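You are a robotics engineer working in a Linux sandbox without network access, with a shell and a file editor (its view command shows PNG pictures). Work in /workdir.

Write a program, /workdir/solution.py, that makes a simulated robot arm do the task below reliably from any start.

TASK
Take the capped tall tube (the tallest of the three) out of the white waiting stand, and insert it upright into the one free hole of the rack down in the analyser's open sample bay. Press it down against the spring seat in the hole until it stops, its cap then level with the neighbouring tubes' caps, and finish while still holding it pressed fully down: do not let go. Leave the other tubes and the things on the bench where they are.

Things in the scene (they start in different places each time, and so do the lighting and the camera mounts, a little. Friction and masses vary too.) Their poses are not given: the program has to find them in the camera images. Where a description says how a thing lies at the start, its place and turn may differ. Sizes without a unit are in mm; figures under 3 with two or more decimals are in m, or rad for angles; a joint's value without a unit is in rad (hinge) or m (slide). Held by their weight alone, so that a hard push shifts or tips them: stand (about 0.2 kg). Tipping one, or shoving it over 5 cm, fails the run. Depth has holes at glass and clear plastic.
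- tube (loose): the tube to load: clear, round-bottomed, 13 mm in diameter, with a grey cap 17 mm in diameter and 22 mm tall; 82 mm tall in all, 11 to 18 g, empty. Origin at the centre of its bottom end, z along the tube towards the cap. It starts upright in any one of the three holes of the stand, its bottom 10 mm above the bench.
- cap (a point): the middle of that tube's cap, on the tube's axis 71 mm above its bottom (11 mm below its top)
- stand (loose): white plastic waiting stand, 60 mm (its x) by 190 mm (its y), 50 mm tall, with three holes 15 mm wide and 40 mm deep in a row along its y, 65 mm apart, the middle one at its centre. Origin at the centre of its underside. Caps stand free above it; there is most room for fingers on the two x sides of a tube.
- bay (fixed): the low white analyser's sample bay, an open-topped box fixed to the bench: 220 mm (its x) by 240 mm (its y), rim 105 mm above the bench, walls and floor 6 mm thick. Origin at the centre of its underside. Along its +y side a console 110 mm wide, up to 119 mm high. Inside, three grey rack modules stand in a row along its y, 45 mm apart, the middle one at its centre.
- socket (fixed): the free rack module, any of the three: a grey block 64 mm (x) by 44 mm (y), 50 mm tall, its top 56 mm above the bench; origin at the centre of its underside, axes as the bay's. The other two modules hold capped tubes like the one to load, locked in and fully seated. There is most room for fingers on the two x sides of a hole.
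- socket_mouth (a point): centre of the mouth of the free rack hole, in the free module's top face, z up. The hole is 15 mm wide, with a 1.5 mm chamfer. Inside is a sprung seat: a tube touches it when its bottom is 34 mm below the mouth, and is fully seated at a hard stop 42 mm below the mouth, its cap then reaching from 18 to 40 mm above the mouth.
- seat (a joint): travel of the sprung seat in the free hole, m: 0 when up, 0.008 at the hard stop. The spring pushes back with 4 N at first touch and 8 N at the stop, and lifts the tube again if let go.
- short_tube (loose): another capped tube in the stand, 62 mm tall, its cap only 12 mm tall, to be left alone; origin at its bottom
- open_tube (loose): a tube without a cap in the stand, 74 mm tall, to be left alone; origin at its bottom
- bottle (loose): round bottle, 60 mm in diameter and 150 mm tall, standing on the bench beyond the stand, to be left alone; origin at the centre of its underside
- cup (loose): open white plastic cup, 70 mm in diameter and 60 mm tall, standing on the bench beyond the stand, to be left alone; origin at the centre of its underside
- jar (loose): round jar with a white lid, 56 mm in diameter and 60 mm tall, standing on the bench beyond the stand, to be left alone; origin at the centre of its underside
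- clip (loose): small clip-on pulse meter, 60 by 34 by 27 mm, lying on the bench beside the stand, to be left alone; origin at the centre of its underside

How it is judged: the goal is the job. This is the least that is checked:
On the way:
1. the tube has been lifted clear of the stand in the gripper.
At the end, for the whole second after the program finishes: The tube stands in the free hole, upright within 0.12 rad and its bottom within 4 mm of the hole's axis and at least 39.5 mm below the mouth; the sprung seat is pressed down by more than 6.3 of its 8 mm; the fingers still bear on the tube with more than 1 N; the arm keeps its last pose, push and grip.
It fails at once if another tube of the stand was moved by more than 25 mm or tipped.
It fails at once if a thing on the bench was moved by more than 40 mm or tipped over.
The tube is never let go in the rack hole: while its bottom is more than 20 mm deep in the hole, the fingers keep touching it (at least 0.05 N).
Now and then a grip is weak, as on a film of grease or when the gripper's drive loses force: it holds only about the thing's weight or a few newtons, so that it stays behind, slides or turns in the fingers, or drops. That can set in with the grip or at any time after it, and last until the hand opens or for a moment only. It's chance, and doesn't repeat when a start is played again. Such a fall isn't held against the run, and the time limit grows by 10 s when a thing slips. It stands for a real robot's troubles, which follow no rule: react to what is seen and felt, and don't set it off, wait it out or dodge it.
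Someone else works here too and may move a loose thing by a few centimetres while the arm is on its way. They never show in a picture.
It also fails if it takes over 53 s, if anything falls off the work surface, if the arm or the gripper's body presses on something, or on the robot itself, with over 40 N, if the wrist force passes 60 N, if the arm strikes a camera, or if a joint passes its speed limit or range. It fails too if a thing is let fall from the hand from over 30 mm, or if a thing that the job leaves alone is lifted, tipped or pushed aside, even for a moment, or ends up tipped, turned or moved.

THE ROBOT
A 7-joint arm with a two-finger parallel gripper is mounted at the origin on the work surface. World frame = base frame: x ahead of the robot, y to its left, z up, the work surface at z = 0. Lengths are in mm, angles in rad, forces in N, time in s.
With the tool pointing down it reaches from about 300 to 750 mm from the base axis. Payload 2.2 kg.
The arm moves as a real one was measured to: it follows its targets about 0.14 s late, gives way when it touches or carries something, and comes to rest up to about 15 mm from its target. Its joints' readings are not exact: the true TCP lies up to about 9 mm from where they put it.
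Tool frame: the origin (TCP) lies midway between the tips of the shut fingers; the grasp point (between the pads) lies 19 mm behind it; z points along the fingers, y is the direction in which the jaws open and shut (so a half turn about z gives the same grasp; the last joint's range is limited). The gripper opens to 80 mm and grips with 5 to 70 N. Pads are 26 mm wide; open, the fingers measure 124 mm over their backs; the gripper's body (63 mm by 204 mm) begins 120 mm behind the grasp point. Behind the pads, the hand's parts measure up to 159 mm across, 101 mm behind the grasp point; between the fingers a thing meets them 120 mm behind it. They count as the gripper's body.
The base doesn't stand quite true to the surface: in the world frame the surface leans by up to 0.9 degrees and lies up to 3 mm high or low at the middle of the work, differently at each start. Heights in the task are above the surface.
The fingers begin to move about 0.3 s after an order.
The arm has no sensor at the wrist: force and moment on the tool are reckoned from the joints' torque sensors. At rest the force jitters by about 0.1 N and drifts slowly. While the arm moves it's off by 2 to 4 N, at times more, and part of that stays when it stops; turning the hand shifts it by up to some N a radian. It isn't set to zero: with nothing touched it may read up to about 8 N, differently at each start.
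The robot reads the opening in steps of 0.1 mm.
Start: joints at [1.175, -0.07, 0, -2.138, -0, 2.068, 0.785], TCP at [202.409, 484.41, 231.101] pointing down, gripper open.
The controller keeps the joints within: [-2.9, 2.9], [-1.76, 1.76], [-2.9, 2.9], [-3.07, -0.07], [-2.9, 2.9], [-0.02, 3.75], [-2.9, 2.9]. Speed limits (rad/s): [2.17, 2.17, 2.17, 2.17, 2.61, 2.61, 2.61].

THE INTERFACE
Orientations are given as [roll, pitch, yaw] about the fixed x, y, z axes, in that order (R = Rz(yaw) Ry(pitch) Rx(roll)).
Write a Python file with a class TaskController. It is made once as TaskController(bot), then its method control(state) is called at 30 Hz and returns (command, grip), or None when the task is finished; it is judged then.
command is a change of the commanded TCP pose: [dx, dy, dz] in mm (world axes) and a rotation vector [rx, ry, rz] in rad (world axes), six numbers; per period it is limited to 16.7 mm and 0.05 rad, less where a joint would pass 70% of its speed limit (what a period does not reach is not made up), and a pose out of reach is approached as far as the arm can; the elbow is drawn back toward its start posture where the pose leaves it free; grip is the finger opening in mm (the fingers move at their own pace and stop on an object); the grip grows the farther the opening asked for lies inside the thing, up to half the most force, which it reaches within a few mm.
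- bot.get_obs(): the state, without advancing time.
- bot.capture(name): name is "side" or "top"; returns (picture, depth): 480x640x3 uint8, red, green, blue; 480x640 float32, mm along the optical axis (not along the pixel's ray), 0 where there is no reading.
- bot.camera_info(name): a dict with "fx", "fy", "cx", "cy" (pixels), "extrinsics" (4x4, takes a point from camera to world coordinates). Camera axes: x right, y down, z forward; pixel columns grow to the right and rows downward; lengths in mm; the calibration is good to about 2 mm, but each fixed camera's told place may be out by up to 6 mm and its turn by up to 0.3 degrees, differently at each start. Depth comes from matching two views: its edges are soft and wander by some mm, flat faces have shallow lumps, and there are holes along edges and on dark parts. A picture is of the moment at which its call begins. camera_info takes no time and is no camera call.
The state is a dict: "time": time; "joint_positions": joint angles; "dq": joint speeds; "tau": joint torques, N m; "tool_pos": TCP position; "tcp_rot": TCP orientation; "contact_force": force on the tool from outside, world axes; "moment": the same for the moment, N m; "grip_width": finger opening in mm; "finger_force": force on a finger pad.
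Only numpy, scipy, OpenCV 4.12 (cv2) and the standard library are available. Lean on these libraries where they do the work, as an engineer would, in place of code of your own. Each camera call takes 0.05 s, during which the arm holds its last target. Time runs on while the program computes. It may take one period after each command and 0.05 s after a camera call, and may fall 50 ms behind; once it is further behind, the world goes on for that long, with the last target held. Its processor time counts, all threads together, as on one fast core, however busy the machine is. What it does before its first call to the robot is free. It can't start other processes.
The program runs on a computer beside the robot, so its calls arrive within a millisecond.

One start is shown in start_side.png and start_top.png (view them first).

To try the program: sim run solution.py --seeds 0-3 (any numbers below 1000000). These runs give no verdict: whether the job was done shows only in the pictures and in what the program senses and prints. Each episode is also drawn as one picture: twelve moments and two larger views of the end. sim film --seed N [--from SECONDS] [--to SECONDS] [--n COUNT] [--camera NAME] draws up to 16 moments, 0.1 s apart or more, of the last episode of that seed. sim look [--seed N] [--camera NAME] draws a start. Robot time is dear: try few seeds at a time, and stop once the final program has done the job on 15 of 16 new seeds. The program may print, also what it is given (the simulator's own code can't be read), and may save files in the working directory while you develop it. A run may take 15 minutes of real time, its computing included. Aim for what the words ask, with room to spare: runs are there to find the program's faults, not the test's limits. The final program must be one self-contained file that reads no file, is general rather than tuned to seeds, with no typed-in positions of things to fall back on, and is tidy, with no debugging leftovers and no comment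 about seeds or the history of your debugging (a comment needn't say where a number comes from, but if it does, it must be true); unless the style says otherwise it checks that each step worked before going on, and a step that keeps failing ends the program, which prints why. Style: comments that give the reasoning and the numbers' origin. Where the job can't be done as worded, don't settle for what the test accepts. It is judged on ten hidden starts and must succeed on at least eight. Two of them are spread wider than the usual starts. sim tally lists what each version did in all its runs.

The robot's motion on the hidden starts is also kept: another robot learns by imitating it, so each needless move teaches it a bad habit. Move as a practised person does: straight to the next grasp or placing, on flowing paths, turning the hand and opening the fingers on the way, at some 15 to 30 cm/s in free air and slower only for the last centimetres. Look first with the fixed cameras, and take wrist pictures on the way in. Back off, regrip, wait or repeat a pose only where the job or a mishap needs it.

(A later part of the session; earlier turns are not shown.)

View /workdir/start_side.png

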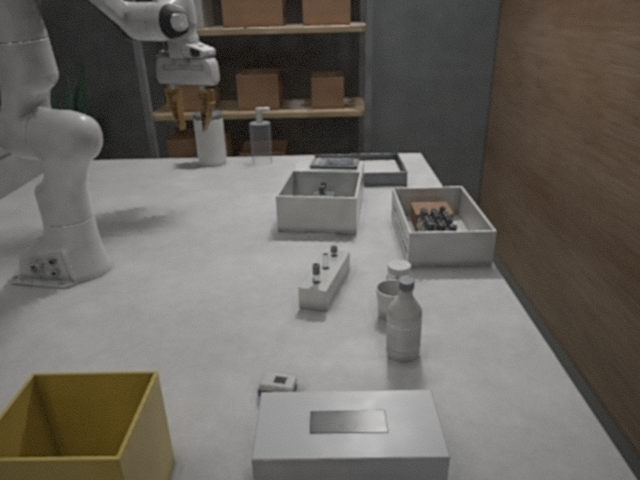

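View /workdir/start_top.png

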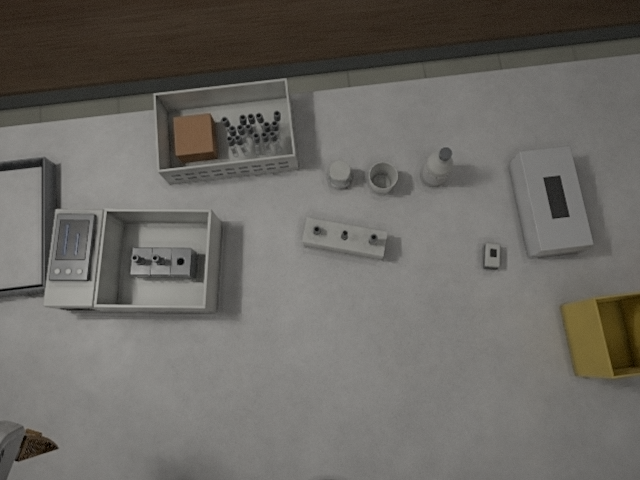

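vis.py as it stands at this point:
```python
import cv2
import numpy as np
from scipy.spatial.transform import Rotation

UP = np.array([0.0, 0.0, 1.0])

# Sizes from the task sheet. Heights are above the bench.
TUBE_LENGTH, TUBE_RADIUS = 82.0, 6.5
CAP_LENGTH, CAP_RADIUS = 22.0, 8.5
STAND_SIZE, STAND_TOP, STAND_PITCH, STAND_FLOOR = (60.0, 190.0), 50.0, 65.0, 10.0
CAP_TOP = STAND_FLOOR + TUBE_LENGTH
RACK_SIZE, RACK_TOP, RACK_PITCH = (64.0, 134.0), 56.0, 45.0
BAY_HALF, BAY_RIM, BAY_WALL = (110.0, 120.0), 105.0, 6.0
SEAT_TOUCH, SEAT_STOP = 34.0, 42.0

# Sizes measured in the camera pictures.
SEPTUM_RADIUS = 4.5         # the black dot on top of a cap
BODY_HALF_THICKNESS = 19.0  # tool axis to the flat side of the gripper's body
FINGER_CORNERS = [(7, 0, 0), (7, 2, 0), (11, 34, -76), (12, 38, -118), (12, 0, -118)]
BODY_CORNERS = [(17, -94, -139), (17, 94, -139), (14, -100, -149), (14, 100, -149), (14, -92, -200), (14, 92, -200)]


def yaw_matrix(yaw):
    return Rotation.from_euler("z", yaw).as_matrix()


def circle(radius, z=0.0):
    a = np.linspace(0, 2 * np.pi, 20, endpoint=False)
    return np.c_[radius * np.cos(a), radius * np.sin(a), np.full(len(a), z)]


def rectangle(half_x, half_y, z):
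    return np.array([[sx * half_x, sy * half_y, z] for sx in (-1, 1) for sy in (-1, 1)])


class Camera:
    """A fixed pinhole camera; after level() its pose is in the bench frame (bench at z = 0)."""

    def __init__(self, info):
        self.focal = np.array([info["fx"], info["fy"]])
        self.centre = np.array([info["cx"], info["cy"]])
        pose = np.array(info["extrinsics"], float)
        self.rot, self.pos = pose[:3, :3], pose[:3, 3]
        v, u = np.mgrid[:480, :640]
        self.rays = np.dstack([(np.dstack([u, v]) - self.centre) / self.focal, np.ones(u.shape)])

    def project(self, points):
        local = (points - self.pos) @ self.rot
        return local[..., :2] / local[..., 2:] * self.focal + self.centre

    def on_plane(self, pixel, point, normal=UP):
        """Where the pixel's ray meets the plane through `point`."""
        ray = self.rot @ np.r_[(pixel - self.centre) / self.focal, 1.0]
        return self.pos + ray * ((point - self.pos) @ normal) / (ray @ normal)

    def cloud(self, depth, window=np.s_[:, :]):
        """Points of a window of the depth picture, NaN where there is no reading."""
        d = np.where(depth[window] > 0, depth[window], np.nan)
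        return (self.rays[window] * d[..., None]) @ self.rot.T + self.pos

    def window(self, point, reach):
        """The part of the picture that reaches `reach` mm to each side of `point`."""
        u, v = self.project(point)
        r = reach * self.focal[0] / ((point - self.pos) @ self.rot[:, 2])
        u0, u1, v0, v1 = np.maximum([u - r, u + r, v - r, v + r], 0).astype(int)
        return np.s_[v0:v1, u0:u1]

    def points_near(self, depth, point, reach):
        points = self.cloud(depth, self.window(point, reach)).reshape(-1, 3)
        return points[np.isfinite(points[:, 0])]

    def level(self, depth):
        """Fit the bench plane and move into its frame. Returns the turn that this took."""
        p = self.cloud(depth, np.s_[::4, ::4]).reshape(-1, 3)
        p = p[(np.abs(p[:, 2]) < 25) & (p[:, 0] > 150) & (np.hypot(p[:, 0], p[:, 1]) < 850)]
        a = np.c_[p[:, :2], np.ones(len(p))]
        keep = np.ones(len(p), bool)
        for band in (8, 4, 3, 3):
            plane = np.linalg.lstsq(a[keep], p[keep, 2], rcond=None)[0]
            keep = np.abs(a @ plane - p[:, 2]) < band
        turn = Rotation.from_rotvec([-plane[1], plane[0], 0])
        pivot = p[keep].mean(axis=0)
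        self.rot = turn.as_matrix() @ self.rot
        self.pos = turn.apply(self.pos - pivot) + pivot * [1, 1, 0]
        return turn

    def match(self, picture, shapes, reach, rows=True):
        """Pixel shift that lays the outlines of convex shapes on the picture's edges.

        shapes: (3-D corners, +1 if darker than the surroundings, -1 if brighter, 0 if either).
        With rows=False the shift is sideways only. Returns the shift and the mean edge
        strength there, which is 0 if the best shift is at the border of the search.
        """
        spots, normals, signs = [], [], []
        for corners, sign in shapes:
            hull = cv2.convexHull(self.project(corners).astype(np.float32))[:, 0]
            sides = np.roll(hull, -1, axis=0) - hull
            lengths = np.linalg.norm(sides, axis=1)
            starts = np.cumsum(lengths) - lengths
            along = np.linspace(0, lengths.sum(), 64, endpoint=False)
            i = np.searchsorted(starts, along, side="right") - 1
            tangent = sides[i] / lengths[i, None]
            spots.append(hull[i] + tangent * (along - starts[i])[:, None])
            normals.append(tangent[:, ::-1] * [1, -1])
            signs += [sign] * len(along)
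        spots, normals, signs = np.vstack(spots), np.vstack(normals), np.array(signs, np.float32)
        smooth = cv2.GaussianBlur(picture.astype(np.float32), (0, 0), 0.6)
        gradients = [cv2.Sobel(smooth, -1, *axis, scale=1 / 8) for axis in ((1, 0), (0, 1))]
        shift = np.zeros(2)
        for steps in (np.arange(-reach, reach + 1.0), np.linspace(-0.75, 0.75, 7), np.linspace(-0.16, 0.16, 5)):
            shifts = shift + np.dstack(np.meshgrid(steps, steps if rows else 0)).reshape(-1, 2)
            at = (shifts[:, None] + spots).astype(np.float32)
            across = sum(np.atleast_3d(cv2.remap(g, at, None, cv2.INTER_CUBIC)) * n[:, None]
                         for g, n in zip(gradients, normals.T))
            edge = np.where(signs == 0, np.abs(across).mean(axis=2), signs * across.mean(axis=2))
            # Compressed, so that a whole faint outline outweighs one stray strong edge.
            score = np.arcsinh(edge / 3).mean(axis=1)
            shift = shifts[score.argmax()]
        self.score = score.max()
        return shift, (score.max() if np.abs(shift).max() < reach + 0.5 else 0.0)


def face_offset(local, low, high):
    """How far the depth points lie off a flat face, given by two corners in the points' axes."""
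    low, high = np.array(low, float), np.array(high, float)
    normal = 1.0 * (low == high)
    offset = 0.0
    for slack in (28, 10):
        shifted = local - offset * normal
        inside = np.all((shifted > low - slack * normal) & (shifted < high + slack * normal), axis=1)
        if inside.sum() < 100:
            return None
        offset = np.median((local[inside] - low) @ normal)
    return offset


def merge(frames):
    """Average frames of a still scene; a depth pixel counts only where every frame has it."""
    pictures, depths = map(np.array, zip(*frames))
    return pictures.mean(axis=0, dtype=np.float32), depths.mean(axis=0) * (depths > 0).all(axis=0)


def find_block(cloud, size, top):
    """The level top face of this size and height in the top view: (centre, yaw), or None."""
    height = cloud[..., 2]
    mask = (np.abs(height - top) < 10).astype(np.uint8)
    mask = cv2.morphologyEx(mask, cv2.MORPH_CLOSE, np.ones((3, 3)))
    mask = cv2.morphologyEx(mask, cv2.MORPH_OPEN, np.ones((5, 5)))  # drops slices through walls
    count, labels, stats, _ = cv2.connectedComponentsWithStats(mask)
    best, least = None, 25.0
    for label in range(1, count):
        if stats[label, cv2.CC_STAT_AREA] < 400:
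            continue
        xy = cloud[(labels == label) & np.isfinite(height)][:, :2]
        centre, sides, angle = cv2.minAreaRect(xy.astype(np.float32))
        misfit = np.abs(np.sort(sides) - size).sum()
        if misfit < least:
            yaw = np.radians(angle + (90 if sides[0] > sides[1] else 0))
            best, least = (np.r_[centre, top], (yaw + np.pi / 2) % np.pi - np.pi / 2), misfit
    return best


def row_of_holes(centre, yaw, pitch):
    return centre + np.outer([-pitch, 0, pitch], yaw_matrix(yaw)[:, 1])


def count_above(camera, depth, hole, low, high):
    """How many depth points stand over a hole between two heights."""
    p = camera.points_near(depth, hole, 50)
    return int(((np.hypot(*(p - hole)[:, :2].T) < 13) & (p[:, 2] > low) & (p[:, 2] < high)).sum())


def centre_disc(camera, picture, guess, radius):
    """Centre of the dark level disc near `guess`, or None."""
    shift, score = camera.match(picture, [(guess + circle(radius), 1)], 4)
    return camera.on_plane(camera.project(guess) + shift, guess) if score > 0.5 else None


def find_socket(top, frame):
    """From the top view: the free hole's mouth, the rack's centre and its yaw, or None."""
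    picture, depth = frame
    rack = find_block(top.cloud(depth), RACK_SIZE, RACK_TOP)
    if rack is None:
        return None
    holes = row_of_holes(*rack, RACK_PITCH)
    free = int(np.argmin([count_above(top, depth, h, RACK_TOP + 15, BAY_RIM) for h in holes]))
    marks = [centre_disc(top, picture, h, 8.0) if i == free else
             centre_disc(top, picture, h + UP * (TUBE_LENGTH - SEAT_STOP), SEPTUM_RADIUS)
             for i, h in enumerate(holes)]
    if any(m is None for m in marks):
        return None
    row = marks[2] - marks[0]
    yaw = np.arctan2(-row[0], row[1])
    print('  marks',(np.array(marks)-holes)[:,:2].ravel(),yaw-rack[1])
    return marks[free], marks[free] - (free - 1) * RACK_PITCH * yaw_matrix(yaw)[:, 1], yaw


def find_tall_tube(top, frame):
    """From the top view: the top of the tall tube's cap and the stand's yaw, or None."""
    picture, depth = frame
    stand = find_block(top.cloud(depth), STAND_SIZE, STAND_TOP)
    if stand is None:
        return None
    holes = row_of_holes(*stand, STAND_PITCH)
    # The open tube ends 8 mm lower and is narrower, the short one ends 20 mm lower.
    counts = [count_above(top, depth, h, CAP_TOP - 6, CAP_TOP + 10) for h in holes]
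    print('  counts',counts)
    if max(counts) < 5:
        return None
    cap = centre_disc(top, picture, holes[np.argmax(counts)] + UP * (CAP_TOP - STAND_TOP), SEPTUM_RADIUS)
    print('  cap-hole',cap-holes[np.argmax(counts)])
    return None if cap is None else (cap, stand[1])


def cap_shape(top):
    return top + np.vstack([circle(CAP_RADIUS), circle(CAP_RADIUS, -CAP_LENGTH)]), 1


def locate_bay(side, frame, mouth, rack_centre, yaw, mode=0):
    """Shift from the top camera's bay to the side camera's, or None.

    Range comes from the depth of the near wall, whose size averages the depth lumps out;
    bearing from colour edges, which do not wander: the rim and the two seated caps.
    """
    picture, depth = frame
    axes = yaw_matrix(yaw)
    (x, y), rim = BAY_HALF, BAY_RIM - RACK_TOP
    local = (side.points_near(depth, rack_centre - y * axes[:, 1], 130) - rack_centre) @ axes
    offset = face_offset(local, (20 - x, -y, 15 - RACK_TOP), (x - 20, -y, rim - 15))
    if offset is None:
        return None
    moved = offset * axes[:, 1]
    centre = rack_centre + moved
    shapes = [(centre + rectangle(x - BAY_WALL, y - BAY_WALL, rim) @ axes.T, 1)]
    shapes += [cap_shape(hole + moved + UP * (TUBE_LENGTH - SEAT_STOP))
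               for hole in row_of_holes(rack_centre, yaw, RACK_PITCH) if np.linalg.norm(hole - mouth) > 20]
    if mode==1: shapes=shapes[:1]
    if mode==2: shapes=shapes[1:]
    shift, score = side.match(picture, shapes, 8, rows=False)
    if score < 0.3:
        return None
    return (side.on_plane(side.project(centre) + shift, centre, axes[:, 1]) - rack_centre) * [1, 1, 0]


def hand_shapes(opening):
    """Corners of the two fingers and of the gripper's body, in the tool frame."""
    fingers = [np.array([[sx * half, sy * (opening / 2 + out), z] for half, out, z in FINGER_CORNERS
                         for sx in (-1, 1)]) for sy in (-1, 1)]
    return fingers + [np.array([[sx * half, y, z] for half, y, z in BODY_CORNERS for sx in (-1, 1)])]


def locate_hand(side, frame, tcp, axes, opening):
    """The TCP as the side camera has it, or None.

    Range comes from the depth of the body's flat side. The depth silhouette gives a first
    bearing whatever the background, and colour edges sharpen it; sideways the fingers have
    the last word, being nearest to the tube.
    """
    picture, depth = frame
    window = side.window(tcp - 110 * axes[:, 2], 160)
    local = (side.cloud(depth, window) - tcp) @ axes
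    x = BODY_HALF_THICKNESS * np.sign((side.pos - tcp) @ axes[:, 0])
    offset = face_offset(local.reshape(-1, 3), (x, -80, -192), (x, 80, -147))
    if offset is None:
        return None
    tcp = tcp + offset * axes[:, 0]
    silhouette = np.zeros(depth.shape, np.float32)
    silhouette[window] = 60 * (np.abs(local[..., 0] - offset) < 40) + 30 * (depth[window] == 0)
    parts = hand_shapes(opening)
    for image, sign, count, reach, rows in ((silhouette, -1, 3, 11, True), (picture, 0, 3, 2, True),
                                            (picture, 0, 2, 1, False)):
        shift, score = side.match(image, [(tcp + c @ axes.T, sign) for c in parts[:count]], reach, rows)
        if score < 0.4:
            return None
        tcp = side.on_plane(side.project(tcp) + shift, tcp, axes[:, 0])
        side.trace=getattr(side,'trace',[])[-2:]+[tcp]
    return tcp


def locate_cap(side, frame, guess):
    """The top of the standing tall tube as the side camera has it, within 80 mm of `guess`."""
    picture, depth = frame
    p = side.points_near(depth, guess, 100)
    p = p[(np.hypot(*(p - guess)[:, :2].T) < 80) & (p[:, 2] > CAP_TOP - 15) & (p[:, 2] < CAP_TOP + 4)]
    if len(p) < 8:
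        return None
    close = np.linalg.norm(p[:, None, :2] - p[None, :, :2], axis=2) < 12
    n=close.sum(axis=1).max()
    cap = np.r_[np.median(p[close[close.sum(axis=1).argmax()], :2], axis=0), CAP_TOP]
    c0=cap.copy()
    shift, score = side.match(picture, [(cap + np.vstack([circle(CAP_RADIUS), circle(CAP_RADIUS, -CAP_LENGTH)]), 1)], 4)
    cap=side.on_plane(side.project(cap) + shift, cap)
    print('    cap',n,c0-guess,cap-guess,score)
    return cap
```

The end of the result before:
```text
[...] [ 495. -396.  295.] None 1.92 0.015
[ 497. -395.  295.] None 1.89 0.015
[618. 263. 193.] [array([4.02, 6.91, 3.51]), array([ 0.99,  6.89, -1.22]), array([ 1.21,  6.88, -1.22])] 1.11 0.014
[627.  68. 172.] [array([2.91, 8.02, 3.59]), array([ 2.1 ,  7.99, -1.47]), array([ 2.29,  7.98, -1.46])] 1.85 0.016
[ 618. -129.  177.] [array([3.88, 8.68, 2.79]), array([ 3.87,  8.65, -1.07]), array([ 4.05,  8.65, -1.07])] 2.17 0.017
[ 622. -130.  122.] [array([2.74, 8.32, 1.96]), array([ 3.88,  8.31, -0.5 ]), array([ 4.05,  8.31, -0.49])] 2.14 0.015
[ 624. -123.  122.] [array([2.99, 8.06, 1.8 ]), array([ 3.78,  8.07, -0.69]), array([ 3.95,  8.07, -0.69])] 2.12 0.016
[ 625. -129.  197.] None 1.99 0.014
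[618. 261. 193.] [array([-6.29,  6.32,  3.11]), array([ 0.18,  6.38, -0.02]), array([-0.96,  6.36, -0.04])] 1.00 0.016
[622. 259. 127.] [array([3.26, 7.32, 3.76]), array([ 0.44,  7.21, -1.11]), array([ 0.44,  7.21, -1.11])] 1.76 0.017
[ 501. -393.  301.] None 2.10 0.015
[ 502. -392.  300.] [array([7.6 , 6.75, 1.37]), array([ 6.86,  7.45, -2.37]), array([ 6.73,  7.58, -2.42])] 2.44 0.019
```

```bash
cd /workdir; python3 - <<'E'
import re
s=open('vis.py').read()
s=re.sub(r"FINGER_CORNERS = .*\nBODY_CORNERS = .*\n",'''# Outline corners in the tool frame: (half thickness in x, y, z); a finger's y counts from its pad.
FINGER_CORNERS = [(11.5, 0.3, 0), (11.5, 4.5, 0), (12.5, 36.5, -76), (13, 38.5, -115), (13, 1, -115)]
BODY_CORNERS = [(17.5, -94, -137.5), (17.5, 94, -137.5), (17.5, -101, -149), (17.5, 102.5, -149),
                (17.5, -91, -204), (17.5, 94, -204)]
''',s)
s=s.replace("(picture, 0, 3, 2, True)","(picture, 0, 3, 4, True)")
s=re.sub(r"\n *print\(.*","",s).replace("    n=close.sum(axis=1).max()\n","").replace("    c0=cap.copy()\n","")
open('vis.py','w').write(s)
E
cat > ctl.py <<'E'


PERIOD = 1 / 30
OPENING = 46.0
SQUEEZE = 5.0
GRASP_DEPTH = 27.0
CRUISE, ACCEL = 280.0, 500.0


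class Failure(Exception):
    pass


def pointing_down(yaw):
    return Rotation.from_euler("xyz", [np.pi, 0, yaw + np.pi / 2])


def limited(vector, most):
    return vector * min(1.0, most / (np.linalg.norm(vector) + 1e-12))


class Arm:
    def __init__(self, state, turn, pivot):
        self.turn = turn
        self.offset = pivot - turn.apply(pivot)
        self.offset_seen = self.offset.copy()
        self.sent_pos = np.array(state["tool_pos"])
        self.sent_rot = Rotation.from_euler("xyz", state["tcp_rot"])
        self.lagged = [(self.sent_pos, self.sent_rot)] * 2
        self.trim = np.zeros(6)
        self.stiff = np.ones(6)
        self.time = state["time"]
        self.force = np.array(state["contact_force"])
        self.sense(state)
        self.goal_pos, self.goal_rot = self.pos.copy(), self.rot

    def pose(self, state):
        return (self.turn.apply(state["tool_pos"]) + self.offset,
                self.turn * Rotation.from_euler("xyz", state["tcp_rot"]))

    def sense(self, state):
        self.dt = float(np.clip(state["time"] - self.time, PERIOD, 0.1))
        self.time = state["time"]
        self.offset = self.offset + (self.offset_seen - self.offset) * min(1.0, 6 * self.dt)
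        self.pos, self.rot = self.pose(state)
        self.force = self.force + 0.5 * (state["contact_force"] - self.force)

    def command(self):
        back = self.turn.inv()
        pos, rot = back.apply(self.goal_pos - self.offset), back * self.goal_rot
        (last_pos, last_rot), (due_pos, due_rot) = self.lagged
        share = 1 - np.exp(-self.dt / 0.14)
        due_pos = due_pos + share * (last_pos - due_pos)
        due_rot = Rotation.from_rotvec(share * (last_rot * due_rot.inv()).as_rotvec()) * due_rot
        self.lagged = [(pos, rot), (due_pos, due_rot)]
        self.error = np.r_[due_pos - back.apply(self.pos - self.offset), (due_rot * (back * self.rot).inv()).as_rotvec()]
        error = self.error * self.stiff
        most = np.repeat([20, 0.06], 3)
        self.trim = np.clip(self.trim + np.repeat([4.0, 2.5], 3) * error * self.dt, -most, most)
        extra = self.trim + 0.5 * error
        step = limited(pos + extra[:3] - self.sent_pos, 14.0)
        spin = limited((Rotation.from_rotvec(extra[3:]) * rot * self.sent_rot.inv()).as_rotvec(), 0.04)
        self.sent_pos = self.sent_pos + step
        self.sent_rot = Rotation.from_rotvec(spin) * self.sent_rot
        return np.r_[step, spin]


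class TaskController:
    def __init__(self, bot):
        cv2.setNumThreads(1)
        self.bot = bot
        self.top, self.side = Camera(bot.camera_info("top")), Camera(bot.camera_info("side"))
        self.arm = None
        self.grip = OPENING
        self.sightings = []
        self.last_look = 0.0
        self.steps = self.job()

    def control(self, state):
        self.state = state
        if self.arm:
            self.arm.sense(state)
        try:
            next(self.steps)
        except StopIteration:
            return None
        except Failure as why:
            print(f"Stopped: {why}")
            return None
        return self.arm.command(), self.grip

    def survey(self):
        top_frame = merge([self.bot.capture("top") for _ in range(2)])
        side_frame = merge([self.bot.capture("side") for _ in range(2)])
        self.top.level(top_frame[1])
        turn = self.side.level(side_frame[1])
        mouth, rack, self.bay_yaw = find_socket(self.top, top_frame)
        shift = locate_bay(self.side, side_frame, mouth, rack, self.bay_yaw, 1)
        self.note('bay', mouth, self.bay_yaw, shift, 'caps-rim', locate_bay(self.side, side_frame, mouth, rack, self.bay_yaw, 2) - shift)
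        self.top.pos = self.top.pos + shift
        self.mouth = mouth + shift
        self.cap, self.stand_yaw = find_tall_tube(self.top, top_frame)
        self.cap_seen = locate_cap(self.side, side_frame, self.cap)
        self.note('cap', self.cap, self.stand_yaw, self.cap_seen - self.cap)
        self.cap = self.side.on_plane(self.side.project(self.cap_seen), self.cap, np.array([0, 1., 0])) * [1, 1, 0] + UP * CAP_TOP
        self.arm = Arm(self.bot.get_obs(), turn, self.mouth * [1, 0, 0])

    def look(self):
        arm = self.arm
        state = self.bot.get_obs()
        frame = self.bot.capture("side")
        self.last_look = arm.time
        pos, rot = arm.pose(state)
        seen = locate_hand(self.side, frame, pos, rot.as_matrix(), state["grip_width"])
        self.note('hand', pos, None if seen is None else arm.offset + seen - pos)
        if seen is not None:
            self.sightings.append((pos, arm.offset + seen - pos))
            arm.offset_seen = np.median([o for p, o in self.sightings[-4:] if np.linalg.norm(p - pos) < 120], axis=0)
        return frame

    def follow(self, points, rot, speed, end_speed, top_speed=CRUISE):
        arm = self.arm
        path = BPoly(np.array([arm.goal_pos, *points])[:, None], [0, 1])(np.linspace(0, 1, 200))
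        along = np.r_[0, np.cumsum(np.linalg.norm(np.diff(path, axis=0), axis=1))]
        start, spin = arm.goal_rot, (rot * arm.goal_rot.inv()).as_rotvec()
        done = 0.0
        while done < along[-1]:
            left = along[-1] - done
            speed = min(top_speed, speed + ACCEL * arm.dt, end_speed + 3 * left, np.sqrt(end_speed ** 2 + 1.5 * ACCEL * left))
            done = min(done + speed * arm.dt, along[-1])
            arm.goal_pos = np.array([np.interp(done, along, c) for c in path.T])
            share = min(1.0, done / (0.9 * along[-1]))
            arm.goal_rot = Rotation.from_rotvec(spin * share ** 2 * (3 - 2 * share)) * start
            yield along[-1] - done

    def job(self):
        self.survey()
        arm = self.arm
        rot = pointing_down(self.stand_yaw)
        over = self.cap + 15 * UP
        self.phase = 'app'
        for left in self.follow([arm.pos + (over - arm.pos) * [0.5, 0.5, 0], over + 120 * UP, over], rot, 0, 70):
            if left < 600 and arm.time > self.last_look + 0.25:
                c = locate_cap(self.side, self.look(), self.cap)
                self.note('   capnow', left, None if c is None else c - self.cap_seen)
            yield
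        grasp = self.cap - GRASP_DEPTH * UP
        self.phase = 'desc'
        for left in self.follow([grasp], rot, 70, 15, 70):
            if arm.time > self.last_look + 0.25:
                self.look()
            yield
        self.grip = SQUEEZE
        self.phase = 'close'
        for _ in range(32):
            yield
        self.look()
        self.hold = arm.rot.inv().apply(self.cap - TUBE_LENGTH * UP - arm.pos) * [1, 0, 1]
        self.note('hold', self.hold)
        self.phase = 'lift'
        yield from self.follow([grasp + 45 * UP], rot, 0, 100, 100)
        rot = pointing_down(self.bay_yaw)
        entry = self.mouth - rot.apply(self.hold)
        over = entry + 28 * UP
        self.phase = 'carry'
        for left in self.follow([arm.goal_pos + 130 * UP, over + 105 * UP, over], rot, 100, 45):
            if left < 90 and arm.time > self.last_look + 0.15:
                self.look()
            yield
        self.phase = 'down'
        self.look()
        base = []
        for left in self.follow([entry], rot, 45, 25, 45):
            base.append(arm.force)
            yield
        base = np.mean(base[-10:], axis=0)
        self.base = base
        self.phase = 'ins'
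        arm.stiff = np.zeros(6)
        for _ in range(110):
            f = arm.force - base
            depth = entry[2] - arm.pos[2]
            limit = 8 if depth < 12 else 15
            arm.goal_pos = arm.goal_pos - UP * np.clip(4 * (limit - f[2]), -10, 25 if depth < 8 else 40) * arm.dt
            yield
        self.note('END', arm.pos + arm.rot.apply(self.hold) - self.mouth, f, self.state['grip_width'], self.state['finger_force'])
        self.look()
E
cat > dev_tail.py <<'E'


import pickle
np.set_printoptions(precision=2,suppress=True,linewidth=200)
_T=TaskController
class _Bot:
    def __init__(s,bot,o):s.b=bot;s.o=o;s.frames=[]
    def __getattr__(s,n):return getattr(s.b,n)
    def capture(s,n):
        st=s.b.get_obs();f=s.b.capture(n);s.frames.append((n,st,f));return f
class TaskController(_T):
    def __init__(s,bot):
        s.log=[];s.notes=[];s.phase='';super().__init__(_Bot(bot,s))
    def note(s,*a):
        t='%.2f '%s.state['time']+' '.join('%.2f'%x if isinstance(x,float) else str(x) for x in a);s.notes.append(t);print(t)
    def control(s,st):
        try:r=super().control(st)
        except Exception:
            import traceback;traceback.print_exc();r=None
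        a=s.arm
        if a:s.log.append(dict(st=st,ph=s.phase,pos=a.pos,goal=a.goal_pos.copy(),err=getattr(a,'error',np.zeros(6)),trim=a.trim.copy(),rot=a.rot.as_matrix(),grip=s.grip,hold=getattr(s,'hold',None),base=getattr(s,'base',0)))
        if r is None:
            s.bot.capture('side');s.bot.capture('top')
            I={n:s.bot.camera_info(n) for n in('top','side')};k=int(abs(I['top']['extrinsics'][0][3])*1000);print('KEY',k)
            pickle.dump(dict(log=s.log,I=I,notes=s.notes,mouth=getattr(s,'mouth',None),cap=getattr(s,'cap',None),cams={n:(getattr(s,n).rot,getattr(s,n).pos) for n in I}),open('data/log_%d.pkl'%k,'wb'))
            F=s.bot.frames;F=F if len(F)<30 else F[:4]+F[-25:]
            pickle.dump(F,open('data/fr_%d.pkl'%k,'wb'))
        return r
E
sed -i 's/^from scipy.spatial/from scipy.interpolate import BPoly\nfrom scipy.spatial/' vis.py
cat > go.sh <<'E'
cat vis.py ctl.py dev_tail.py $2 > dev.py; sim run dev.py --seeds $1 > out.txt
awk '/^seed [0-9]+:/{s=$2+0} /KEY/{system("mv data/log_"$2".pkl data/L"s".pkl; mv data/fr_"$2".pkl data/F"s".pkl")}' out.txt
E
cat > lg.py <<'E'
import pickle,sys,numpy as np
np.set_printoptions(precision=1,suppress=True,linewidth=220,floatmode='fixed',sign=' ')
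D=pickle.load(open(f'data/L{sys.argv[1]}.pkl','rb'));a,b,k=float(sys.argv[2]),float(sys.argv[3]),int(sys.argv[4])
for l in D['log'][::k]:
    s=l['st']
    if a<=s['time']<=b:
        p=l['pos']+l['rot']@(l['hold'] if l['hold'] is not None else [0,0,55.]);r=p-D['mouth'] if np.linalg.norm(p-D['mouth'])<150 else l['pos']-D['cap']
        print('%.2f'%s['time'],l['ph'],r,'e',l['err'][:3],(l['err'][3:]*1000).round().astype(int),'t',l['trim'][:3],'F',s['contact_force']-l['base'],'%.1f %.1f'%(s['grip_width'],s['finger_force']))
E
bash go.sh 0-5; grep -v "hand\|capnow\|drawn" out.txt; head -45 out.txt; grep capnow out.txt | awk 'NR%3==0'; python3 lg.py 0 3 20 3
```

```text
seed 0: ran (14.0 s, 0.15 s of it while the program computed)
  peaks (forces smoothed over 0.04 s; joint_speed as a share of its limit): {'wrist_N': 16.09, 'joint_speed': 0.39}
  printed:
    0.00 bay [465.86 181.37  56.  ] -0.24 [-4.04  0.9  -0.  ] caps-rim [ 1.79 -0.44  0.  ]
    0.00 cap [ 381.21 -224.85   92.  ] -0.15 [ 2.46 -2.5   0.  ]
    5.39 hold [ 0.55  0.   53.72]
    12.46 END [  4.25   2.36 -44.27] [-3.96  0.13 15.1 ] 13.53 35.00
    KEY 319243
seed 1: ran (14.07 s, 0.12 s of it while the program computed)
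  peaks (forces smoothed over 0.04 s; joint_speed as a share of its limit): {'wrist_N': 18.21, 'joint_speed': 0.38}
  printed:
    0.00 bay [458.64 327.44  56.  ] 0.22 [  1.12 -12.67   0.  ] caps-rim [ 3.11  0.71 -0.  ]
    0.00 cap [ 420.43 -165.44   92.  ] -0.06 [2.1  0.53 0.  ]
    5.25 hold [ 0.57 -0.   54.07]
    12.55 END [  5.89   1.05 -44.47] [-2.24 -2.83 17.32] 13.53 35.00
    KEY 333032
seed 2: ran (13.58 s, 0.13 s of it while the program computed)
  peaks (forces smoothed over 0.04 s; joint_speed as a share of its limit): {'wrist_N': 17.02, 'joint_speed': 0.41}
  printed:
    0.00 bay [618.22 261.76  56.  ] -0.21 [ 1.86 -0.49  0.  ] caps-rim [ 1.15 -0.24  0.  ]
    0.00 cap [614.27 -68.93  92.  ] 0.15 [-0.23 -2.04  0.  ]
    5.25 hold [-0.06 -0.   55.2 ]
    12.05 END [  0.29   0.48 -46.59] [-4.27 -3.53 15.06] 13.53 35.00
    KEY 312966
seed 3: ran (13.87 s, 0.15 s of it while the program computed)
  peaks (forces smoothed over 0.04 s; joint_speed as a share of its limit): {'wrist_N': 16.25, 'joint_speed': 0.44}
  printed:
    0.00 bay [475.59 119.81  56.  ] 0.04 [4.96 8.17 0.  ] caps-rim [-1.99 -0.09  0.  ]
    0.00 cap [ 555.33 -192.85   92.  ] 0.13 [-1.25 -2.11  0.  ]
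    5.53 hold [ 0.66 -0.   54.9 ]
    12.32 END [  1.17   2.46 -48.03] [-6.39  0.   14.97] 11.72 35.02
    KEY 326892
seed 4: ran (13.32 s)
  peaks (forces smoothed over 0.04 s; joint_speed as a share of its limit): {'wrist_N': 14.32, 'joint_speed': 0.34}
  printed:
    0.00 bay [572.98 302.49  56.  ] -0.21 [-1.47 -2.22 -0.  ] caps-rim [ 0.25 -0.05  0.  ]
    0.00 cap [496.29 -53.5   92.  ] -0.23 [ 3.15 -6.    0.  ]
    4.97 hold [-1.28 -0.   53.36]
    11.87 END [  3.27   2.36 -44.2 ] [-4.81  0.54 15.18] 13.53 35.00
    KEY 345663
seed 5: ran (14.62 s)
  peaks (forces smoothed over 0.04 s; joint_speed as a share of its limit): {'wrist_N': 16.94, 'joint_speed': 0.42}
  printed:
    0.00 bay [632.03 226.83  56.  ] -0.12 [-6.54 -2.32 -0.  ] caps-rim [ 2.13 -0.26  0.  ]
    0.00 cap [ 630.45 -268.62   92.  ] 0.13 [ 5.9  -3.37  0.  ]
    5.83 hold [ 0.71 -0.   54.83]
    13.17 END [  0.97  -3.89 -59.26] [-6.76 -1.06 14.88] 5.05 10.23
    KEY 322468
6 run
seed 0: ran (14.0 s, 0.15 s of it while the program computed)
  peaks (forces smoothed over 0.04 s; joint_speed as a share of its limit): {'wrist_N': 16.09, 'joint_speed': 0.39}
  printed:
    0.00 bay [465.86 181.37  56.  ] -0.24 [-4.04  0.9  -0.  ] caps-rim [ 1.79 -0.44  0.  ]
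    0.00 cap [ 381.21 -224.85   92.  ] -0.15 [ 2.46 -2.5   0.  ]
    1.12 hand [237.76 352.86 228.07] [-5.37  4.04 -3.2 ]
    1.12    capnow 596.91 [ 0.48 -0.86  0.  ]
    1.41 hand [250.35 283.93 222.14] [-5.76  4.12 -2.75]
    1.41    capnow 517.55 [-0.32  1.18  0.  ]
    1.69 hand [276.11 200.66 223.09] [-5.54  5.36 -3.04]
    1.69    capnow 438.16 [-0.16  1.15  0.  ]
    1.98 hand [291.17 128.07 220.77] [-4.52  5.42 -3.04]
    1.98    capnow 358.80 [-0.48  1.27  0.  ]
    2.26 hand [311.35  50.25 213.83] [-3.92  5.38 -5.99]
    2.26    capnow 279.44 [-0.54  1.24  0.  ]
    2.54 hand [326.67 -20.49 208.68] [-3.07  5.54 -5.42]
    2.54    capnow 200.05 [-0.35  1.13  0.  ]
    2.83 hand [350.69 -94.31 198.45] [-2.42  5.85 -5.27]
    2.83    capnow 120.69 [-0.15  0.56  0.  ]
    3.11 hand [ 371.73 -173.22  169.84] [-1.71  5.9  -4.6 ]
    3.11    capnow 47.91 [-0.27  0.44  0.  ]
    3.39 hand [ 383.67 -217.62  132.5 ] [-1.22  5.02 -4.39]
    3.39    capnow 5.56 [-0.13 -0.18  0.  ]
    3.67 hand [ 385.19 -227.83  103.73] [-1.4   5.46 -4.72]
    3.96 hand [ 384.63 -225.17   87.86] [-1.68  5.52 -5.75]
    4.21 hand [ 382.22 -224.5    71.43] [-1.95  5.53 -5.63]
    5.39 hand [ 382.72 -225.21   63.72] [-1.7   5.93 -4.05]
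    5.39 hold [ 0.55  0.   53.72]
    7.44 hand [435.23  79.67 210.73] [-3.31  6.91 -5.32]
    7.62 hand [446.77 123.06 194.54] [-3.73  6.71 -5.1 ]
    7.81 hand [457.39 161.87 170.84] [-4.39  6.48 -6.17]
    7.99 hand [460.65 182.08 148.61] [-4.61  5.78 -6.51]
    8.11 hand [461.99 182.38 140.69] [-4.17  5.44 -6.97]
    12.46 END [  4.25   2.36 -44.27] [-3.96  0.13 15.1 ] 13.53 35.00
    12.46 hand [465.38 183.96  65.45] [-5.14  6.23 -4.25]
    KEY 319243
seed 1: ran (14.07 s, 0.12 s of it while the program computed)
  peaks (forces smoothed over 0.04 s; joint_speed as a share of its limit): {'wrist_N': 18.21, 'joint_speed': 0.38}
  printed:
    0.00 bay [458.64 327.44  56.  ] 0.22 [  1.12 -12.67   0.  ] caps-rim [ 3.11  0.71 -0.  ]
    0.00 cap [ 420.43 -165.44   92.  ] -0.06 [2.1  0.53 0.  ]
    0.95 hand [233.76 401.97 228.97] [-3.06 -3.32 -8.9 ]
    0.95    capnow 598.07 [ 0.16 -0.53 -0.  ]
    1.23 hand [251.32 324.45 227.51] [-2.83 -3.26 -9.38]
    1.23    capnow 518.71 [ 0.03 -0.51  0.  ]
    1.69    capnow 438.16 [-0.16  1.15  0.  ]
    2.54    capnow 200.05 [-0.35  1.13  0.  ]
    3.39    capnow 5.56 [-0.13 -0.18  0.  ]
    1.52    capnow 439.32 [-0.02 -0.08  0.  ]
    2.37    capnow 201.21 [ 0.36 -1.56  0.  ]
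    3.22    capnow 5.95 [-0.03 -1.61  0.  ]
    1.52    capnow 443.00 [0.83 3.17 0.  ]
    2.37    capnow 204.89 [0.4  2.55 0.  ]
    3.22    capnow 7.22 [0.43 1.95 0.  ]
    1.79    capnow 438.22 [ 0.05 -0.28 -0.  ]
    2.64    capnow 200.11 [ 0.08 -0.5   0.  ]
    3.49    capnow 5.58 [-0.03  0.03  0.  ]
    1.23    capnow 434.71 [ 0.19  0.02 -0.  ]
    2.08    capnow 196.60 [-0.02 -0.07  0.  ]
    2.93    capnow 4.44 [0.05 0.34 0.  ]
    2.13    capnow 432.10 [-0.23  0.2   0.  ]
    2.98    capnow 193.99 [-0.44  0.57  0.  ]
    3.83    capnow 3.59 [-0.08 -0.11  0.  ]
3.01 app [-18.9  77.2  89.2] e [-0.2 -0.8 -1.6] [-3 13 -5] t [  6.2 -17.3  -4.2] F [-2.9  2.1 -2.4] 46.0 0.0
3.11 app [-11.4  51.6  77.8] e [-1.6  0.6 -1.3] [-3 13 -7] t [  5.7 -17.3  -4.8] F [-0.4  1.8 -2.6] 46.0 0.0
3.26 app [-5.1 20.4 59.8] e [-1.0  5.4 -1.5] [ 0  4 -2] t [  4.9 -14.1  -4.8] F [-1.4  1.9 -1.2] 46.0 0.0
3.36 app [-0.3  9.8 45.7] e [-2.9  4.0 -1.5] [-2  7 -1] t [  4.0 -12.3  -5.6] F [-2.8 -0.7 -1.5] 46.0 0.0
3.51 desc [ 0.8 -0.1 24.7] e [-1.5  4.8  3.4] [12 -9 -2] t [ 2.7 -9.8 -4.3] F [-1.2  2.4 -2.9] 46.0 0.0
3.61 desc [ 1.2 -2.6 15.7] e [-1.4  4.8  3.3] [ 17 -16  -1] t [ 2.2 -7.8 -2.9] F [-1.6  0.3 -4.6] 46.0 0.0
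3.76 desc [ 2.5 -2.9  7.7] e [-2.5  3.7  0.2] [ 16 -15  -1] t [ 0.8 -5.4 -2.2] F [-1.4  2.1 -2.7] 46.0 0.0
3.86 desc [ 2.4 -2.0  2.9] e [-2.3  2.4 -2.9] [11 -9  0] t [-0.1 -4.2 -3.0] F [-2.0  0.3 -0.6] 46.0 0.0
3.96 desc [ 1.5 -0.3 -4.1] e [-1.5  0.5 -3.0] [ 3 -1  0] t [-0.8 -3.7 -4.3] F [-2.5  1.7 -0.9] 46.0 0.0
4.11 desc [ -1.5   0.2 -15.2] e [ 1.4 -0.1 -0.3] [ 3 -3  0] t [-0.4 -3.8 -4.8] F [-1.2  1.3 -1.7] 46.0 0.0
4.21 desc [ -0.9   0.4 -20.6] e [ 0.9 -0.3  0.7] [ 3 -4  0] t [ 0.0 -3.9 -4.7] F [-0.6  2.6 -2.5] 46.0 0.0
4.36 close [ -0.7   0.0 -26.7] e [ 0.7 -0.0  2.4] [ 6 -7 -1] t [ 0.4 -4.0 -3.5] F [-2.3  1.0 -4.5] 46.0 0.0
4.46 close [ -0.9  -0.2 -28.5] e [ 0.9  0.1  2.7] [ 6 -8 -1] t [ 0.8 -4.0 -2.4] F [-1.3  1.3 -3.0] 46.0 0.0
4.56 close [ -1.1  -0.6 -28.6] e [ 1.1  0.6  2.1] [ 6 -8  0] t [ 1.2 -3.8 -1.5] F [-1.4  1.4 -2.1] 46.0 0.0
4.66 close [ -1.2  -1.2 -28.5] e [ 1.2  1.2  1.8] [ 5 -7  0] t [ 1.6 -3.4 -0.7] F [-2.4  1.2 -2.2] 44.8 0.0
4.76 close [ -1.2  -1.2 -28.5] e [ 1.2  1.2  1.6] [ 5 -6  0] t [ 2.1 -2.9 -0.1] F [-1.9  1.3 -2.5] 36.8 0.0
4.86 close [ -0.8  -0.7 -28.4] e [ 0.8  0.7  1.5] [ 4 -6  0] t [ 2.5 -2.6  0.6] F [-2.2  1.0 -2.5] 27.0 0.0
4.96 close [ -0.5  -0.3 -28.4] e [ 0.5  0.3  1.4] [ 4 -5  0] t [ 2.7 -2.4  1.1] F [-2.5  1.7 -3.1] 17.0 0.1
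5.06 close [ -0.3  -0.1 -28.4] e [ 0.4  0.1  1.4] [ 3 -5  0] t [ 2.9 -2.3  1.7] F [-2.3  1.4 -2.9] 13.5 35.0
5.16 close [ -0.4  -0.3 -28.3] e [ 0.4  0.2  1.3] [ 3 -4  0] t [ 3.0 -2.3  2.2] F [-2.9  1.1 -2.8] 13.5 35.0
5.26 close [ -0.5  -0.4 -28.3] e [ 0.5  0.4  1.3] [ 2 -4  0] t [ 3.2 -2.1  2.8] F [-2.8  0.7 -2.3] 13.5 35.0
5.36 close [ -0.4  -0.4 -28.3] e [ 0.4  0.4  1.3] [ 2 -4  0] t [ 3.4 -2.0  3.3] F [-2.8  1.1 -2.3] 13.5 35.0
5.51 lift [ -0.4  -0.3 -28.2] e [ 0.4  0.3  2.6] [ 2 -4  0] t [ 3.6 -1.8  4.3] F [-2.7  0.8 -2.5] 13.5 35.0
5.61 lift [  0.9  -0.8 -26.9] e [-0.9  0.8  6.5] [ 3 -1  0] t [ 3.5 -1.6  6.4] F [-3.0  1.9 -2.9] 13.5 35.0
5.71 lift [  2.2  -0.2 -21.6] e [-2.2  0.1  8.8] [-2 -1  0] t [ 2.7 -1.4  9.7] F [-0.3  0.5 -4.2] 13.5 35.0
5.81 lift [  3.3   0.2 -10.7] e [-3.3 -0.3  6.8] [-8 -1 -7] t [ 1.6 -1.5 12.8] F [-2.4  3.3 -4.4] 13.5 35.0
5.91 lift [ 3.6 -0.4  3.5] e [-3.6  0.3  2.0] [ -9   2 -10] t [ 0.1 -1.4 14.3] F [-1.9  0.7 -2.1] 13.5 35.0
6.01 carry [ 3.3 -0.4 17.2] e [-3.3  0.6 -2.9] [-9  9 -8] t [-1.3 -1.2 13.6] F [-1.1  2.7 -3.6] 13.5 35.0
6.11 carry [  1.8   1.0  28.0] e [-1.5  0.8 -1.8] [-9 11 -7] t [-2.1 -1.0 12.6] F [-2.0  2.0 -3.3] 13.5 35.0
6.21 carry [  0.8   5.5  39.2] e [ 0.7  2.1  1.8] [-10   6  -5] t [-2.1 -0.3 12.8] F [-1.0 -1.0 -3.7] 13.5 35.0
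6.31 carry [  3.3  15.6  54.3] e [ 0.5  3.8  2.9] [-11   1  -4] t [-1.8  1.0 13.9] F [-2.4  0.7 -2.5] 13.5 35.0
6.41 carry [  9.0  33.8  72.8] e [-1.9  3.3 -0.2] [-11   1  -3] t [-2.2  2.5 14.3] F [-1.7 -0.5 -2.2] 13.5 35.0
6.51 carry [ 14.4  56.9  90.4] e [-3.0  1.8 -4.8] [-4  2 -4] t [-3.4  3.4 13.0] F [-1.7  1.5 -2.3] 13.5 35.0
6.61 carry [  18.1   80.4  104.2] e [-2.1  2.3 -8.0] [ 7  1 -5] t [-4.3  4.1 10.2] F [-1.9  1.4 -2.5] 13.5 35.0
6.71 carry [  22.4  105.0  112.7] e [-1.5  3.2 -8.2] [14  2 -5] t [-5.0  5.4  6.8] F [-0.5  1.6 -1.6] 13.5 35.0
6.81 carry [  27.1  132.5  115.7] e [-1.2  2.0 -5.1] [11  3 -4] t [-5.5  6.4  4.3] F [-1.7  1.3 -2.4] 13.5 35.0
6.91 carry [  31.7  160.8  116.0] e [-0.5  0.5 -1.1] [ 8  2 -4] t [-5.8  6.8  3.3] F [-1.3  1.5 -2.1] 13.5 35.0
7.01 carry [  35.4  189.1  115.9] e [ 1.0 -0.6  1.7] [ 7  2 -3] t [-5.7  6.7  3.7] F [-0.5  0.2 -3.5] 13.5 35.0
7.11 carry [  38.1  216.6  116.3] e [ 3.6 -0.8  2.4] [ 6  3 -3] t [-4.6  6.4  4.6] F [-1.3  1.6 -2.6] 13.5 35.0
7.21 carry [  41.4  243.3  118.9] e [ 5.6 -0.0 -0.5] [ 7  9 -2] t [-2.6  6.2  5.0] F [-1.1  1.3 -3.6] 13.5 35.0
7.31 carry [  45.5  269.5  121.4] e [ 6.7  1.1 -4.8] [ 7 15 -1] t [-0.0  6.5  3.6] F [-0.9  0.6 -2.3] 13.5 35.0
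7.41 carry [  50.0  295.7  120.2] e [ 7.5  2.1 -7.4] [  7  13   0] t [ 2.9  7.2  0.9] F [-1.0  1.0 -2.2] 13.5 35.0
7.56 carry [-19.1 -73.3  91.8] e [ 4.8  1.6 -5.3] [ 7  7 -2] t [ 6.1  7.7 -2.7] F [-0.9  2.6 -0.6] 13.5 35.0
7.71 carry [ -8.8 -39.6  74.4] e [ 0.6  0.1 -0.9] [ 1  4  1] t [ 7.3  8.7 -4.2] F [-0.3  2.6 -3.4] 13.5 35.0
7.81 carry [ -4.4 -19.6  61.1] e [-0.7 -3.2  0.8] [-5 -2  2] t [ 7.3  8.0 -4.2] F [ 0.5  1.0 -1.7] 13.5 35.0
7.96 carry [-2.2 -0.4 42.2] e [-0.6 -8.2  5.0] [-13 -12   2] t [ 6.8  3.4 -1.4] F [-2.2  1.8 -1.8] 13.5 35.0
8.11 down [-0.4  1.3 31.0] e [-1.4 -4.0  4.5] [-11 -13   3] t [ 6.1  0.0  1.5] F [ 0.2  2.7 -2.4] 13.5 35.0
8.26 down [ 1.9 -1.2 28.8] e [-2.9  0.3 -1.2] [-9 -9  3] t [ 4.6 -0.4  2.2] F [-1.3  1.0 -1.2] 13.5 35.0
8.36 down [ 3.1 -0.9 27.4] e [-3.6  0.7 -4.7] [-7 -4  4] t [ 3.2 -0.1  0.7] F [-0.7  0.4 -0.5] 13.5 35.0
8.46 down [  2.1   0.2  22.4] e [-2.3 -0.3 -4.4] [-6 -1  3] t [ 2.1 -0.1 -1.2] F [ 0.2  1.4 -1.2] 13.5 35.0
8.56 down [  0.2   1.0  15.2] e [-0.4 -1.0 -1.9] [-4 -2  1] t [ 1.7 -0.4 -2.4] F [-1.4  3.0 -1.2] 13.5 35.0
8.66 down [-0.8  0.8  8.4] e [ 0.5 -0.7  0.5] [-3 -3  1] t [ 1.8 -0.8 -2.4] F [-1.8  1.3 -1.8] 13.5 35.0
8.76 down [-0.4  0.0  3.3] e [ 0.2  0.0  1.6] [-2 -4  1] t [ 2.0 -0.9 -1.9] F [ 0.5  1.8 -3.1] 13.5 35.0
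8.86 ins [ 0.2 -0.4  0.2] e [-0.4  0.5  1.7] [-2 -4  1] t [ 2.0 -0.9 -1.9] F [ 0.4  0.5  0.8] 13.5 35.0
8.96 ins [ 0.6 -0.4 -1.7] e [-0.8  0.5  0.9] [-3 -4  2] t [ 2.0 -0.9 -1.9] F [-0.9 -0.9  0.4] 13.5 35.0
9.06 ins [ 0.8 -0.2 -3.5] e [-1.0  0.4  0.1] [-3 -4  2] t [ 2.0 -0.9 -1.9] F [-1.8 -1.1 -0.1] 13.5 35.0
9.16 ins [ 1.3  0.2 -5.4] e [-1.4  0.0 -0.6] [-4 -3  2] t [ 2.0 -0.9 -1.9] F [ 0.1  0.4  0.5] 13.5 35.0
9.26 ins [ 1.7  0.7 -7.4] e [-1.8 -0.4 -1.2] [-5 -1  2] t [ 2.0 -0.9 -1.9] F [-0.2 -0.0  2.1] 13.5 35.0
9.36 ins [ 1.8  0.9 -9.8] e [-1.8 -0.6 -1.3] [-5 -1  2] t [ 2.0 -0.9 -1.9] F [ 2.4  1.3  0.2] 13.5 35.0
9.46 ins [  1.8   0.9 -12.5] e [-1.8 -0.6 -1.3] [-5 -1  2] t [ 2.0 -0.9 -1.9] F [ 0.0 -0.4  0.2] 13.5 35.0
9.56 ins [  1.9   0.9 -15.5] e [-1.9 -0.6 -1.6] [-5 -1  2] t [ 2.0 -0.9 -1.9] F [ 0.1 -0.5 -0.2] 13.5 35.0
9.66 ins [  2.0   0.8 -19.0] e [-2.0 -0.5 -1.7] [-5 -1  2] t [ 2.0 -0.9 -1.9] F [-0.3 -1.5  0.7] 13.5 35.0
9.76 ins [  2.0   0.9 -22.9] e [-2.0 -0.6 -1.6] [-5  0  2] t [ 2.0 -0.9 -1.9] F [ 0.7 -0.7  0.1] 13.5 35.0
9.86 ins [  2.0   0.9 -27.0] e [-2.0 -0.7 -1.4] [-5  0  2] t [ 2.0 -0.9 -1.9] F [ 0.6  0.7  1.5] 13.5 35.0
9.96 ins [  2.0   1.0 -31.2] e [-2.0 -0.7 -1.2] [-5 -1  2] t [ 2.0 -0.9 -1.9] F [-0.0 -1.8  1.4] 13.5 35.0
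10.06 ins [  2.0   1.0 -35.3] e [-2.1 -0.8 -1.1] [-5 -1  2] t [ 2.0 -0.9 -1.9] F [ 0.5  1.4  0.7] 13.5 35.0
10.16 ins [  2.4   1.3 -37.6] e [-2.4 -1.0 -2.8] [-5  0  2] t [ 2.0 -0.9 -1.9] F [ 0.6  1.4  5.8] 13.5 35.0
10.26 ins [  2.6   1.5 -38.5] e [-2.6 -1.1 -5.9] [-5  1  2] t [ 2.0 -0.9 -1.9] F [-0.1 -0.2  5.7] 13.5 35.0
10.36 ins [  2.6   1.5 -39.8] e [-2.6 -1.2 -8.4] [-5  2  2] t [ 2.0 -0.9 -1.9] F [-0.8 -0.8  7.5] 13.5 35.0
10.46 ins [  2.7   1.6 -41.9] e [ -2.6  -1.2 -10.0] [-5  4  2] t [ 2.0 -0.9 -1.9] F [-0.7  1.2  6.3] 13.5 35.0
10.56 ins [  3.0   1.7 -44.1] e [ -2.8  -1.3 -11.2] [-5  5  3] t [ 2.0 -0.9 -1.9] F [-3.1  0.2 14.8] 13.5 35.0
10.66 ins [  3.6   2.1 -44.1] e [ -3.3  -1.6 -13.9] [-6  7  3] t [ 2.0 -0.9 -1.9] F [-1.8 -0.4 12.1] 13.5 35.0
10.76 ins [  3.7   2.1 -44.1] e [ -3.4  -1.7 -15.9] [-5  7  2] t [ 2.0 -0.9 -1.9] F [-2.4 -0.1 12.7] 13.5 35.0
10.86 ins [  3.7   2.2 -44.1] e [ -3.4  -1.7 -17.3] [-5  7  2] t [ 2.0 -0.9 -1.9] F [-2.6  0.1 13.8] 13.5 35.0
10.96 ins [  3.8   2.2 -44.1] e [ -3.5  -1.8 -18.3] [-5  8  2] t [ 2.0 -0.9 -1.9] F [-2.7  0.2 13.6] 13.5 35.0
11.06 ins [  3.8   2.3 -44.2] e [ -3.5  -1.8 -19.0] [-5  8  2] t [ 2.0 -0.9 -1.9] F [-2.7 -0.0 13.9] 13.5 35.0
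11.16 ins [  3.9   2.3 -44.2] e [ -3.5  -1.8 -19.6] [-5  8  2] t [ 2.0 -0.9 -1.9] F [-3.3 -0.1 13.7] 13.5 35.0
11.26 ins [  4.0   2.3 -44.2] e [ -3.6  -1.9 -20.2] [-5  9  2] t [ 2.0 -0.9 -1.9] F [-3.7 -0.4 14.0] 13.5 35.0
11.36 ins [  4.0   2.3 -44.2] e [ -3.6  -1.9 -20.7] [-4  9  2] t [ 2.0 -0.9 -1.9] F [-4.1 -0.2 14.0] 13.5 35.0
11.46 ins [  4.1   2.4 -44.2] e [ -3.7  -1.9 -21.1] [-4  9  1] t [ 2.0 -0.9 -1.9] F [-3.9 -0.3 14.3] 13.5 35.0
11.56 ins [  4.1   2.4 -44.2] e [ -3.7  -1.9 -21.5] [-4  9  1] t [ 2.0 -0.9 -1.9] F [-4.1 -0.0 14.5] 13.5 35.0
11.66 ins [  4.1   2.4 -44.2] e [ -3.7  -2.0 -21.8] [-4 10  1] t [ 2.0 -0.9 -1.9] F [-4.2 -0.0 14.8] 13.5 35.0
11.76 ins [  4.2   2.4 -44.2] e [ -3.7  -2.0 -22.0] [-4 10  1] t [ 2.0 -0.9 -1.9] F [-4.0 -0.2 14.9] 13.5 35.0
11.86 ins [  4.2   2.4 -44.2] e [ -3.8  -2.0 -22.1] [-3 10  1] t [ 2.0 -0.9 -1.9] F [-3.8 -0.0 14.8] 13.5 35.0
11.96 ins [  4.2   2.4 -44.3] e [ -3.8  -2.0 -22.2] [-3 10  1] t [ 2.0 -0.9 -1.9] F [-3.5 -0.0 14.8] 13.5 35.0
12.06 ins [  4.2   2.4 -44.3] e [ -3.8  -2.0 -22.3] [-3 10  1] t [ 2.0 -0.9 -1.9] F [-3.6 -0.1 14.7] 13.5 35.0
12.16 ins [  4.2   2.4 -44.3] e [ -3.8  -2.0 -22.4] [-3 10  1] t [ 2.0 -0.9 -1.9] F [-3.6 -0.1 14.9] 13.5 35.0
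12.26 ins [  4.2   2.4 -44.3] e [ -3.8  -2.0 -22.5] [-3 10  0] t [ 2.0 -0.9 -1.9] F [-3.8  0.0 14.9] 13.5 35.0
12.36 ins [  4.2   2.4 -44.3] e [ -3.8  -2.0 -22.5] [-3 10  0] t [ 2.0 -0.9 -1.9] F [-3.9  0.2 15.1] 13.5 35.0
12.46 ins [  4.2   2.4 -44.3] e [ -3.8  -2.0 -22.6] [-3 10  0] t [ 2.0 -0.9 -1.9] F [-4.0  0.2 15.1] 13.5 35.0
```

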